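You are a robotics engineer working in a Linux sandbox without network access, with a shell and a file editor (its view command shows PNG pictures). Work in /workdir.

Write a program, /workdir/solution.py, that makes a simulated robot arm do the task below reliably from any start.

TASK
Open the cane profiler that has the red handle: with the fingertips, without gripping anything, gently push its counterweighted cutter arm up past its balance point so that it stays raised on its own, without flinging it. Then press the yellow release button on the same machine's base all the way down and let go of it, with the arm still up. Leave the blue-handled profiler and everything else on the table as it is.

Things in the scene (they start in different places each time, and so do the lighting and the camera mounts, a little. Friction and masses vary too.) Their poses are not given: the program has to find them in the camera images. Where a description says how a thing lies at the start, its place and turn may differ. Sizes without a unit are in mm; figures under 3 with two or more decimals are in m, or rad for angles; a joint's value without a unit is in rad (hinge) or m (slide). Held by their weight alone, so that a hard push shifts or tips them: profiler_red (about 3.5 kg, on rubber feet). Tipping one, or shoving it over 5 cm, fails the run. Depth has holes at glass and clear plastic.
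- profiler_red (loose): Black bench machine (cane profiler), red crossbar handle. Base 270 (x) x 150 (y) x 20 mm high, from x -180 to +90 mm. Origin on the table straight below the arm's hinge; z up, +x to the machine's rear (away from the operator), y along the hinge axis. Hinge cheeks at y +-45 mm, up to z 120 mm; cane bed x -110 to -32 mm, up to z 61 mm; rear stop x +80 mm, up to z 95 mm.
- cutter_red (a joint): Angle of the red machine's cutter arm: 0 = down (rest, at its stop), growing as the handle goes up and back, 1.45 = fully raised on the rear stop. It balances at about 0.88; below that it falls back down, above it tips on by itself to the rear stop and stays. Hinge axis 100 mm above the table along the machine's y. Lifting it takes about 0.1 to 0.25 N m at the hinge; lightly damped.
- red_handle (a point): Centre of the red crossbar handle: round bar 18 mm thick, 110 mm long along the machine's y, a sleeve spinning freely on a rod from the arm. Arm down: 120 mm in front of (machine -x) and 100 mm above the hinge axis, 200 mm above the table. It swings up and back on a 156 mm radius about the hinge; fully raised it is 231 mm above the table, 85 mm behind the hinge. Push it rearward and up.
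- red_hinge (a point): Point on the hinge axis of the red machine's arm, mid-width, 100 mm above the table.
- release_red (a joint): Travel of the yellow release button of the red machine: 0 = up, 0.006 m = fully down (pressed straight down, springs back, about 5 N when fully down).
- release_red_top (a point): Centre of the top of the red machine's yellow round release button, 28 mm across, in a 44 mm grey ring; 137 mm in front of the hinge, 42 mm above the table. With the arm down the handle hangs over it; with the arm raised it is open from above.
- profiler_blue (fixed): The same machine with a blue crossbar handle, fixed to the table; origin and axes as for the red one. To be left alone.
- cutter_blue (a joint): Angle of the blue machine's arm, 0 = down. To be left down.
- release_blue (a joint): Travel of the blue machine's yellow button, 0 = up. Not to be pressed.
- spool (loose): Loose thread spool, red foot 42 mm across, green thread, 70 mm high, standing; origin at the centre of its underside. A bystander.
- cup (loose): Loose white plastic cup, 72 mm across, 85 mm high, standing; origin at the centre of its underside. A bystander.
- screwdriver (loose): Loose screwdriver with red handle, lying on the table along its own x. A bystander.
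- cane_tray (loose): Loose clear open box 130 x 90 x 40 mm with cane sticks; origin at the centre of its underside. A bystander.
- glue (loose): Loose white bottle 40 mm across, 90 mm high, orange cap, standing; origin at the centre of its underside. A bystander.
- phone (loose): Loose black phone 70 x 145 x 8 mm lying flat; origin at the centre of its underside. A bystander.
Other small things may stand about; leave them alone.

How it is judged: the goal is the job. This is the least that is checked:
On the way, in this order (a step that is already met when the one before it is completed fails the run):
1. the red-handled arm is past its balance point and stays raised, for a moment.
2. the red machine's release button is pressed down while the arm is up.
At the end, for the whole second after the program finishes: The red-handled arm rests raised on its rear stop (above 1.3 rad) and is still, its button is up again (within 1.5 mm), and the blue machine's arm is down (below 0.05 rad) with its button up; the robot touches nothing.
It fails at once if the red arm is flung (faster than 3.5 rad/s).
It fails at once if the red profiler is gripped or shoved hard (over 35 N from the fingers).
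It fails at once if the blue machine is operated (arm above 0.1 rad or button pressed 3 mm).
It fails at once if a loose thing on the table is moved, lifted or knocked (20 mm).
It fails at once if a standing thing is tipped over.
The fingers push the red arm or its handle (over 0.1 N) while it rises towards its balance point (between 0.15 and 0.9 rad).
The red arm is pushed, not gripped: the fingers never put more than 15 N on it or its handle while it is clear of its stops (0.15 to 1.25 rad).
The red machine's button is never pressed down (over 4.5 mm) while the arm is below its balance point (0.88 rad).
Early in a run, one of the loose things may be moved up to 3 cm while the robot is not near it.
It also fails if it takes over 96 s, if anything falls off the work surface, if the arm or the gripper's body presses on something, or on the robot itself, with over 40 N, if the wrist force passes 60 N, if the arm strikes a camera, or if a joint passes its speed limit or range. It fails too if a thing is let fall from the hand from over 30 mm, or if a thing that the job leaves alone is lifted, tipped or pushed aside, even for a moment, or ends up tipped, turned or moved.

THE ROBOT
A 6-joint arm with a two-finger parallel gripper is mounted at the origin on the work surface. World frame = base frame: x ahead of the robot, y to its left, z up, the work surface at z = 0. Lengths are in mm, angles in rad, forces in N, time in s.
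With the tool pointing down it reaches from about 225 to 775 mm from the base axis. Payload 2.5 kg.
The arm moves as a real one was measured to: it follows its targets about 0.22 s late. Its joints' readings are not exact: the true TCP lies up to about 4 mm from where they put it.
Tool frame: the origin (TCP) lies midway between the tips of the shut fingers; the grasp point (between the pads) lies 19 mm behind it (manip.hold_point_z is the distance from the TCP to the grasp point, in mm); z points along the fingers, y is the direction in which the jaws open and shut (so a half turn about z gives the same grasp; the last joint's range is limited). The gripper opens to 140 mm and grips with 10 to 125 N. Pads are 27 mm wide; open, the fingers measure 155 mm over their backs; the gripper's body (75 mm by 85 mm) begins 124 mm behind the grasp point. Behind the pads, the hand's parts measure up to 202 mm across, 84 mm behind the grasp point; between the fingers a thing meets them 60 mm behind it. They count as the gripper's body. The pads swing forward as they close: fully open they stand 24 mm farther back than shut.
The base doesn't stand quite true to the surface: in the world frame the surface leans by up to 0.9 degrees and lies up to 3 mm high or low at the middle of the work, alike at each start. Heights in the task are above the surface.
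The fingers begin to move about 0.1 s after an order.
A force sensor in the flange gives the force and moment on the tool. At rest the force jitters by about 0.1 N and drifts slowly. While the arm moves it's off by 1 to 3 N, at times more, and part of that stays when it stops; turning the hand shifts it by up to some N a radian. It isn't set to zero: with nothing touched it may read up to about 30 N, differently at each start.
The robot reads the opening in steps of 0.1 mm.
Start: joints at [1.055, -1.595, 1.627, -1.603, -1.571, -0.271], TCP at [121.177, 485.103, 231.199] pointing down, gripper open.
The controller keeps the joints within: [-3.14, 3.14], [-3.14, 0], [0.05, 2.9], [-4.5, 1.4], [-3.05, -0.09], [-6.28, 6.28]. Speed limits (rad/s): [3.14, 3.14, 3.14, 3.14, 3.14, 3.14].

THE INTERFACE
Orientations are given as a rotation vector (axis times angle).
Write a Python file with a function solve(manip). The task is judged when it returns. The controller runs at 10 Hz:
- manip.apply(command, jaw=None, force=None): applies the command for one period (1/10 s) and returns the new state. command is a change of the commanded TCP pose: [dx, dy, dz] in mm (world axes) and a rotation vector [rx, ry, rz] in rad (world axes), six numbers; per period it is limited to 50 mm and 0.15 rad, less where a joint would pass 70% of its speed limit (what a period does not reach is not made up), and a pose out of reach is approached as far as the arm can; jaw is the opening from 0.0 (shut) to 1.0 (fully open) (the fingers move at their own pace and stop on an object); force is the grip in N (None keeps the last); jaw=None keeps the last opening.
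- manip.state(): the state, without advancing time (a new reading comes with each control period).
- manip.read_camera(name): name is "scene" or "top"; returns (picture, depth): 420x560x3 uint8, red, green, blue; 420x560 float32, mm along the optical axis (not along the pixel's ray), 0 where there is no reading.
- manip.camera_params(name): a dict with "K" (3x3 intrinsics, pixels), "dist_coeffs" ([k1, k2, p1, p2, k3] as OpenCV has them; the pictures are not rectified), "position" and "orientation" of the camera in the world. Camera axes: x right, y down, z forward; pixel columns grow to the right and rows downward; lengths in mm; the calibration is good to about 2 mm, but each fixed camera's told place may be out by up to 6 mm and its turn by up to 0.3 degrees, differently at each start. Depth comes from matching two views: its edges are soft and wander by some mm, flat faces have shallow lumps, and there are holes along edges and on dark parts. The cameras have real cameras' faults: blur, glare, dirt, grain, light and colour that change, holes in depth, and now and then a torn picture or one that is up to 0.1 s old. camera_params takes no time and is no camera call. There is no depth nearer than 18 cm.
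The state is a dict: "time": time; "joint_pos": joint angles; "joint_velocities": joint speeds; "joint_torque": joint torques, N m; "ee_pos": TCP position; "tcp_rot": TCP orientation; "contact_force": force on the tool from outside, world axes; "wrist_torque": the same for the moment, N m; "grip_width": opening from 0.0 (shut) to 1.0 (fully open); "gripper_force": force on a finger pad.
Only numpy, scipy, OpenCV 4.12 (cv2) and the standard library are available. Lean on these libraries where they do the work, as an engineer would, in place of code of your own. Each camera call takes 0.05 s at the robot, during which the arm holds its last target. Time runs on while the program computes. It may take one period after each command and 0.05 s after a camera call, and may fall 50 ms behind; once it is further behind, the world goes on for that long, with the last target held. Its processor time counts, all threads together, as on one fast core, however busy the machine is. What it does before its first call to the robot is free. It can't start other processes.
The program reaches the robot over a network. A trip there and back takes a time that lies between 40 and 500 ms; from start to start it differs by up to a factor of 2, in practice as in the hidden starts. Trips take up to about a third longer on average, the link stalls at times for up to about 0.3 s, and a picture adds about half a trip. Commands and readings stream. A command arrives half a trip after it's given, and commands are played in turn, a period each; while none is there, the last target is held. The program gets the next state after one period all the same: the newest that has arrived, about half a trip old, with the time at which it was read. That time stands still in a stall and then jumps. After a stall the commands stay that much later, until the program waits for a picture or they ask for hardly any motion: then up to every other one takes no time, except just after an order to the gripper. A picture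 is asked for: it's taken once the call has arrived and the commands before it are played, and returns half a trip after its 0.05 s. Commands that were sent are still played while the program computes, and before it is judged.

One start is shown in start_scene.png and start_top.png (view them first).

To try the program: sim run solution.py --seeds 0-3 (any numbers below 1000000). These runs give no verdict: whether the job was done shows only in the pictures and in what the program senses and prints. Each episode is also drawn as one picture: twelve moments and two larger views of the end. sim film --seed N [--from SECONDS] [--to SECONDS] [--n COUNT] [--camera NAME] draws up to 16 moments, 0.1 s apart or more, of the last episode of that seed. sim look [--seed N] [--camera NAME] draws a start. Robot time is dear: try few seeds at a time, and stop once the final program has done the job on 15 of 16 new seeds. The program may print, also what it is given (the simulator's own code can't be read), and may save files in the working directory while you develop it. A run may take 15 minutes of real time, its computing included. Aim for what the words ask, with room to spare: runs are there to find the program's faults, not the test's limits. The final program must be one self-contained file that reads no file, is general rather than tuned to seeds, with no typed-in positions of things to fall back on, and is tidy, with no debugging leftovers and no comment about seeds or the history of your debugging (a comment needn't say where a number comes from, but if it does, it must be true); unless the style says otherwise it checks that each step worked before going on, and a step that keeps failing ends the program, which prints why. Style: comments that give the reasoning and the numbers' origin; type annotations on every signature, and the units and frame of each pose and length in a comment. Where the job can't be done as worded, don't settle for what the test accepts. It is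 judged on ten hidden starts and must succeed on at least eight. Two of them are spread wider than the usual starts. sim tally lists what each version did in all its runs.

View /workdir/start_scene.png

View /workdir/start_top.png

```bash
cd /workdir; ls -la; sim --help; sim run --help; sim look --help; nproc; python3 -c "import matplotlib; print(1)"
```

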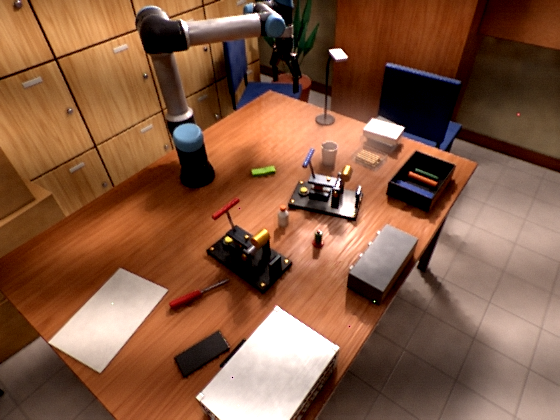

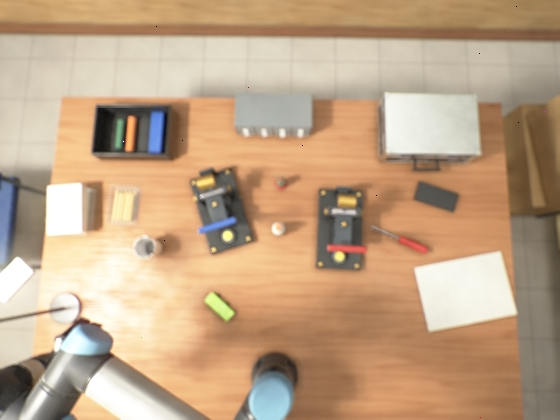

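```text
total 628
drwxr-xr-x  3 agent agent   4096 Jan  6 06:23 .
drwxr-xr-x 23 root  root    4096 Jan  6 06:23 ..
drwxr-xr-x  2 agent agent   4096 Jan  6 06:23 pics
-rw-r--r--  1 agent agent 368109 Jan  1  1970 start_scene.png
-rw-r--r--  1 agent agent 258293 Jan  1  1970 start_top.png
usage: sim [-h] {run,look,film,tally} ...

positional arguments:
  {run,look,film,tally}

options:
  -h, --help            show this help message and exit
usage: sim run [-h] [--seeds SEEDS] [--film] program

positional arguments:
  program

options:
  -h, --help     show this help message and exit
  --seeds SEEDS
  --film
usage: sim look [-h] [--seed SEED] [--camera CAMERA]

options:
  -h, --help       show this help message and exit
  --seed SEED
  --camera CAMERA
4
Traceback (most recent call last):
  File "<string>", line 1, in <module>
    import matplotlib; print(1)
    ^^^^^^^^^^^^^^^^^
ModuleNotFoundError: No module named 'matplotlib'
```

```bash
cd /workdir; mkdir -p data; cat > cap.py <<'E'
import numpy as np, pickle, os, time
def solve(manip):
    d={'state':manip.state(),'hz':manip.hold_point_z}
    for c in ('top','scene'):
        d[c]=[manip.read_camera(c) for _ in range(3)]
        d[c+'_p']=manip.camera_params(c)
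    n=len(os.listdir('data'))
    pickle.dump(d,open(f'data/cap{n}.pkl','wb'))
    print(n,d['state'],manip.state()['time'],d['top_p'],d['scene_p'],[a for a in dir(manip) if a[0]!='_'])
E
sim run cap.py --seeds 0-5; ls data pics
```

```text
seed 0: ran (3.5 s)
  peaks (forces smoothed over 0.04 s; joint_speed as a share of its limit): {'wrist_N': 0.04, 'joint_speed': 0.0}
  printed:
    2 {'time': 0.0, 'joint_pos': array([ 1.054692, -1.5945  ,  1.627212, -1.6035  , -1.5708  , -0.271308]), 'joint_velocities': array([ 0.00104327, -0.00046098, -0.0019792 , -0.00045322, -0.00155379,
           -0.00027114]), 'joint_torque': array([-2.10078217e-01, -2.23161626e+01, -2.37060160e+01, -2.65901218e+00,
           -1.74280114e-02,  8.39802558e-03]), 'ee_pos': array([121.17873642, 485.09797463, 231.19295962]), 'tcp_rot': array([ 2.47603896e+00,  1.93359617e+00, -9.88642087e-06]), 'contact_force': array([  3.88096581,   7.34341135, -12.29282631]), 'wrist_torque': array([ 0.19177289, -0.23569104, -0.07976423]), 'gripper_force': 0.0, 'grip_width': 0.9997499999999999} 2.0667 {'K': array([[377.475     ,   0.        , 287.94083333],
           [  0.        , 377.06666667, 210.025     ],
           [  0.        ,   0.        ,   1.        ]]), 'dist_coeffs': array([-5.457e-02,  6.415e-02,  2.800e-04, -1.000e-05, -2.073e-02]), 'position': array([ 360.9439429 ,  -45.73637894, 1262.42804393]), 'orientation': array([-2.13802612,  2.15324204, -0.16337599])} {'K': array([[377.475     ,   0.        , 287.94083333],
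           [  0.        , 377.06666667, 210.025     ],
           [  0.        ,   0.        ,   1.        ]]), 'dist_coeffs': array([-5.457e-02,  6.415e-02,  2.800e-04, -1.000e-05, -2.073e-02]), 'position': array([1076.71177527, -775.97130282, 1036.59509117]), 'orientation': array([-2.24793903, -0.74266288,  0.32037949])} ['PlanningError', 'apply', 'camera_params', 'hold_point_z', 'read_camera', 'state']
seed 1: ran (3.54 s)
  peaks (forces smoothed over 0.04 s; joint_speed as a share of its limit): {'wrist_N': 0.04, 'joint_speed': 0.0}
  printed:
    3 {'time': 0.0, 'joint_pos': array([ 1.054704, -1.5945  ,  1.6272  , -1.6035  , -1.5708  , -0.271296]), 'joint_velocities': array([-0.00024404,  0.00044648, -0.00170464,  0.00024407,  0.0020284 ,
            0.00135315]), 'joint_torque': array([-2.05503008e-01, -2.23438289e+01, -2.36955738e+01, -2.65587894e+00,
            5.88623724e-03,  1.96060372e-02]), 'ee_pos': array([121.17502746, 485.10315148, 231.1988611 ]), 'tcp_rot': array([2.47604257e+00, 1.93359899e+00, 7.53556580e-06]), 'contact_force': array([ 1.06156154, -7.08325566, -3.17209926]), 'wrist_torque': array([-0.07731174,  0.02522204, -0.07514087]), 'gripper_force': 0.0, 'grip_width': 0.9997499999999999} 2.1417 {'K': array([[377.475     ,   0.        , 287.94083333],
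           [  0.        , 377.06666667, 210.025     ],
           [  0.        ,   0.        ,   1.        ]]), 'dist_coeffs': array([-5.457e-02,  6.415e-02,  2.800e-04, -1.000e-05, -2.073e-02]), 'position': array([ 343.60881082,  -35.14541733, 1283.61914061]), 'orientation': array([-2.11706974,  2.16025451, -0.16712714])} {'K': array([[377.475     ,   0.        , 287.94083333],
           [  0.        , 377.06666667, 210.025     ],
           [  0.        ,   0.        ,   1.        ]]), 'dist_coeffs': array([-5.457e-02,  6.415e-02,  2.800e-04, -1.000e-05, -2.073e-02]), 'position': array([1079.19475869, -797.41851706,  998.21785838]), 'orientation': array([-2.21949982, -0.72262078,  0.31743403])} ['PlanningError', 'apply', 'camera_params', 'hold_point_z', 'read_camera', 'state']
seed 2: ran (3.09 s)
  peaks (forces smoothed over 0.04 s; joint_speed as a share of its limit): {'wrist_N': 0.04, 'joint_speed': 0.0}
  printed:
    0 {'time': 0.0, 'joint_pos': array([ 1.054704, -1.5945  ,  1.6272  , -1.6035  , -1.5708  , -0.271296]), 'joint_velocities': array([-0.00047619, -0.00071578,  0.0010688 ,  0.0009932 ,  0.00112639,
           -0.00163995]), 'joint_torque': array([-2.10002424e-01, -2.23624264e+01, -2.37068405e+01, -2.65943277e+00,
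           -1.55135989e-02, -1.52389582e-02]), 'ee_pos': array([121.17502746, 485.10315148, 231.1988611 ]), 'tcp_rot': array([2.47604257e+00, 1.93359899e+00, 7.53556580e-06]), 'contact_force': array([ -0.29120512,  -2.63127624, -10.57134467]), 'wrist_torque': array([ 0.07791941,  0.15005086, -0.03882566]), 'gripper_force': 0.0, 'grip_width': 0.9997499999999999} 1.7167 {'K': array([[377.475     ,   0.        , 287.94083333],
           [  0.        , 377.06666667, 210.025     ],
           [  0.        ,   0.        ,   1.        ]]), 'dist_coeffs': array([-5.457e-02,  6.415e-02,  2.800e-04, -1.000e-05, -2.073e-02]), 'position': array([ 355.08072133,  -18.18552941, 1288.8211324 ]), 'orientation': array([-2.17225491,  2.13604213, -0.19372109])} {'K': array([[377.475     ,   0.        , 287.94083333],
           [  0.        , 377.06666667, 210.025     ],
           [  0.        ,   0.        ,   1.        ]]), 'dist_coeffs': array([-5.457e-02,  6.415e-02,  2.800e-04, -1.000e-05, -2.073e-02]), 'position': array([1095.90432619, -769.82685645, 1022.20325873]), 'orientation': array([-2.25535453, -0.7342318 ,  0.34059013])} ['PlanningError', 'apply', 'camera_params', 'hold_point_z', 'read_camera', 'state']
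seed 3: ran (3.63 s)
  peaks (forces smoothed over 0.04 s; joint_speed as a share of its limit): {'wrist_N': 0.04, 'joint_speed': 0.0}
  printed:
    1 {'time': 0.0, 'joint_pos': array([ 1.054704, -1.5945  ,  1.6272  , -1.6035  , -1.570788, -0.271296]), 'joint_velocities': array([-7.82756307e-04,  1.04843785e-03,  8.87348985e-05,  1.36376395e-03,
           -3.69337195e-04, -1.20279579e-03]), 'joint_torque': array([-2.27660870e-01, -2.23936722e+01, -2.37115936e+01, -2.63576273e+00,
           -5.55760966e-03, -3.06684330e-03]), 'ee_pos': array([121.17143852, 485.10518779, 231.19886111]), 'tcp_rot': array([-2.47603697e+00, -1.93359462e+00, -3.39489476e-07]), 'contact_force': array([3.49123382, 0.04745948, 0.44615515]), 'wrist_torque': array([ 0.00023349, -0.04588388, -0.02250292]), 'gripper_force': 0.0, 'grip_width': 0.9997499999999999} 2.2333 {'K': array([[377.475     ,   0.        , 287.94083333],
           [  0.        , 377.06666667, 210.025     ],
           [  0.        ,   0.        ,   1.        ]]), 'dist_coeffs': array([-5.457e-02,  6.415e-02,  2.800e-04, -1.000e-05, -2.073e-02]), 'position': array([ 368.11743678,  -34.98302783, 1289.64067741]), 'orientation': array([-2.17887775,  2.12978386, -0.12363814])} {'K': array([[377.475     ,   0.        , 287.94083333],
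           [  0.        , 377.06666667, 210.025     ],
           [  0.        ,   0.        ,   1.        ]]), 'dist_coeffs': array([-5.457e-02,  6.415e-02,  2.800e-04, -1.000e-05, -2.073e-02]), 'position': array([1095.13855048, -785.26647018, 1023.49784313]), 'orientation': array([-2.24718888, -0.74563468,  0.3289371 ])} ['PlanningError', 'apply', 'camera_params', 'hold_point_z', 'read_camera', 'state']
seed 4: ran (2.98 s)
  peaks (forces smoothed over 0.04 s; joint_speed as a share of its limit): {'wrist_N': 0.04, 'joint_speed': 0.0}
  printed:
    4 {'time': 0.0, 'joint_pos': array([ 1.054704, -1.5945  ,  1.6272  , -1.6035  , -1.5708  , -0.271296]), 'joint_velocities': array([-9.10750634e-05,  5.59143568e-04, -6.44483401e-04, -5.09391833e-04,
           -8.60786787e-04,  1.71670700e-04]), 'joint_torque': array([-2.13681864e-01, -2.23787963e+01, -2.37116881e+01, -2.65106605e+00,
           -3.43819361e-02, -1.15866281e-02]), 'ee_pos': array([121.17502746, 485.10315148, 231.1988611 ]), 'tcp_rot': array([2.47604257e+00, 1.93359899e+00, 7.53556580e-06]), 'contact_force': array([-8.75863735, -0.78849788, -2.61719981]), 'wrist_torque': array([ 0.00535631,  0.27541594, -0.09347938]), 'gripper_force': 0.0, 'grip_width': 0.9997499999999999} 1.6 {'K': array([[377.475     ,   0.        , 287.94083333],
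           [  0.        , 377.06666667, 210.025     ],
           [  0.        ,   0.        ,   1.        ]]), 'dist_coeffs': array([-5.457e-02,  6.415e-02,  2.800e-04, -1.000e-05, -2.073e-02]), 'position': array([ 344.6923059 ,  -48.24536559, 1287.01076926]), 'orientation': array([-2.14343375,  2.12057297, -0.15536144])} {'K': array([[377.475     ,   0.        , 287.94083333],
           [  0.        , 377.06666667, 210.025     ],
           [  0.        ,   0.        ,   1.        ]]), 'dist_coeffs': array([-5.457e-02,  6.415e-02,  2.800e-04, -1.000e-05, -2.073e-02]), 'position': array([1092.70696986, -760.18390213, 1023.13599143]), 'orientation': array([-2.22717296, -0.74903933,  0.34592758])} ['PlanningError', 'apply', 'camera_params', 'hold_point_z', 'read_camera', 'state']
seed 5: ran (4.03 s)
  peaks (forces smoothed over 0.04 s; joint_speed as a share of its limit): {'wrist_N': 0.04, 'joint_speed': 0.0}
  printed:
    5 {'time': 0.0, 'joint_pos': array([ 1.054704, -1.5945  ,  1.6272  , -1.603512, -1.5708  , -0.271308]), 'joint_velocities': array([ 0.00061822,  0.00208297, -0.00102255, -0.00133996,  0.00057215,
           -0.00030041]), 'joint_torque': array([-2.11594953e-01, -2.24174648e+01, -2.37328203e+01, -2.64134173e+00,
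           -4.00445703e-02,  9.78125453e-03]), 'ee_pos': array([121.17706377, 485.10674042, 231.20006114]), 'tcp_rot': array([-2.47603050e+00, -1.93361348e+00, -2.49574626e-05]), 'contact_force': array([ 1.63223835, -8.61979188, -1.70285199]), 'wrist_torque': array([-0.50898256, -0.16716539,  0.35339445]), 'gripper_force': 0.0, 'grip_width': 0.9997499999999999} 2.6167 {'K': array([[377.475     ,   0.        , 287.94083333],
           [  0.        , 377.06666667, 210.025     ],
           [  0.        ,   0.        ,   1.        ]]), 'dist_coeffs': array([-5.457e-02,  6.415e-02,  2.800e-04, -1.000e-05, -2.073e-02]), 'position': array([ 353.48942693,  -23.31014913, 1274.59032062]), 'orientation': array([-2.13918781,  2.17080415, -0.1763291 ])} {'K': array([[377.475     ,   0.        , 287.94083333],
           [  0.        , 377.06666667, 210.025     ],
           [  0.        ,   0.        ,   1.        ]]), 'dist_coeffs': array([-5.457e-02,  6.415e-02,  2.800e-04, -1.000e-05, -2.073e-02]), 'position': array([1082.92900159, -788.18847807, 1022.42866277]), 'orientation': array([-2.23412959, -0.74405344,  0.30865624])} ['PlanningError', 'apply', 'camera_params', 'hold_point_z', 'read_camera', 'state']
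6 run
data:
cap0.pkl
cap1.pkl
cap2.pkl
cap3.pkl
cap4.pkl
cap5.pkl

pics:
```

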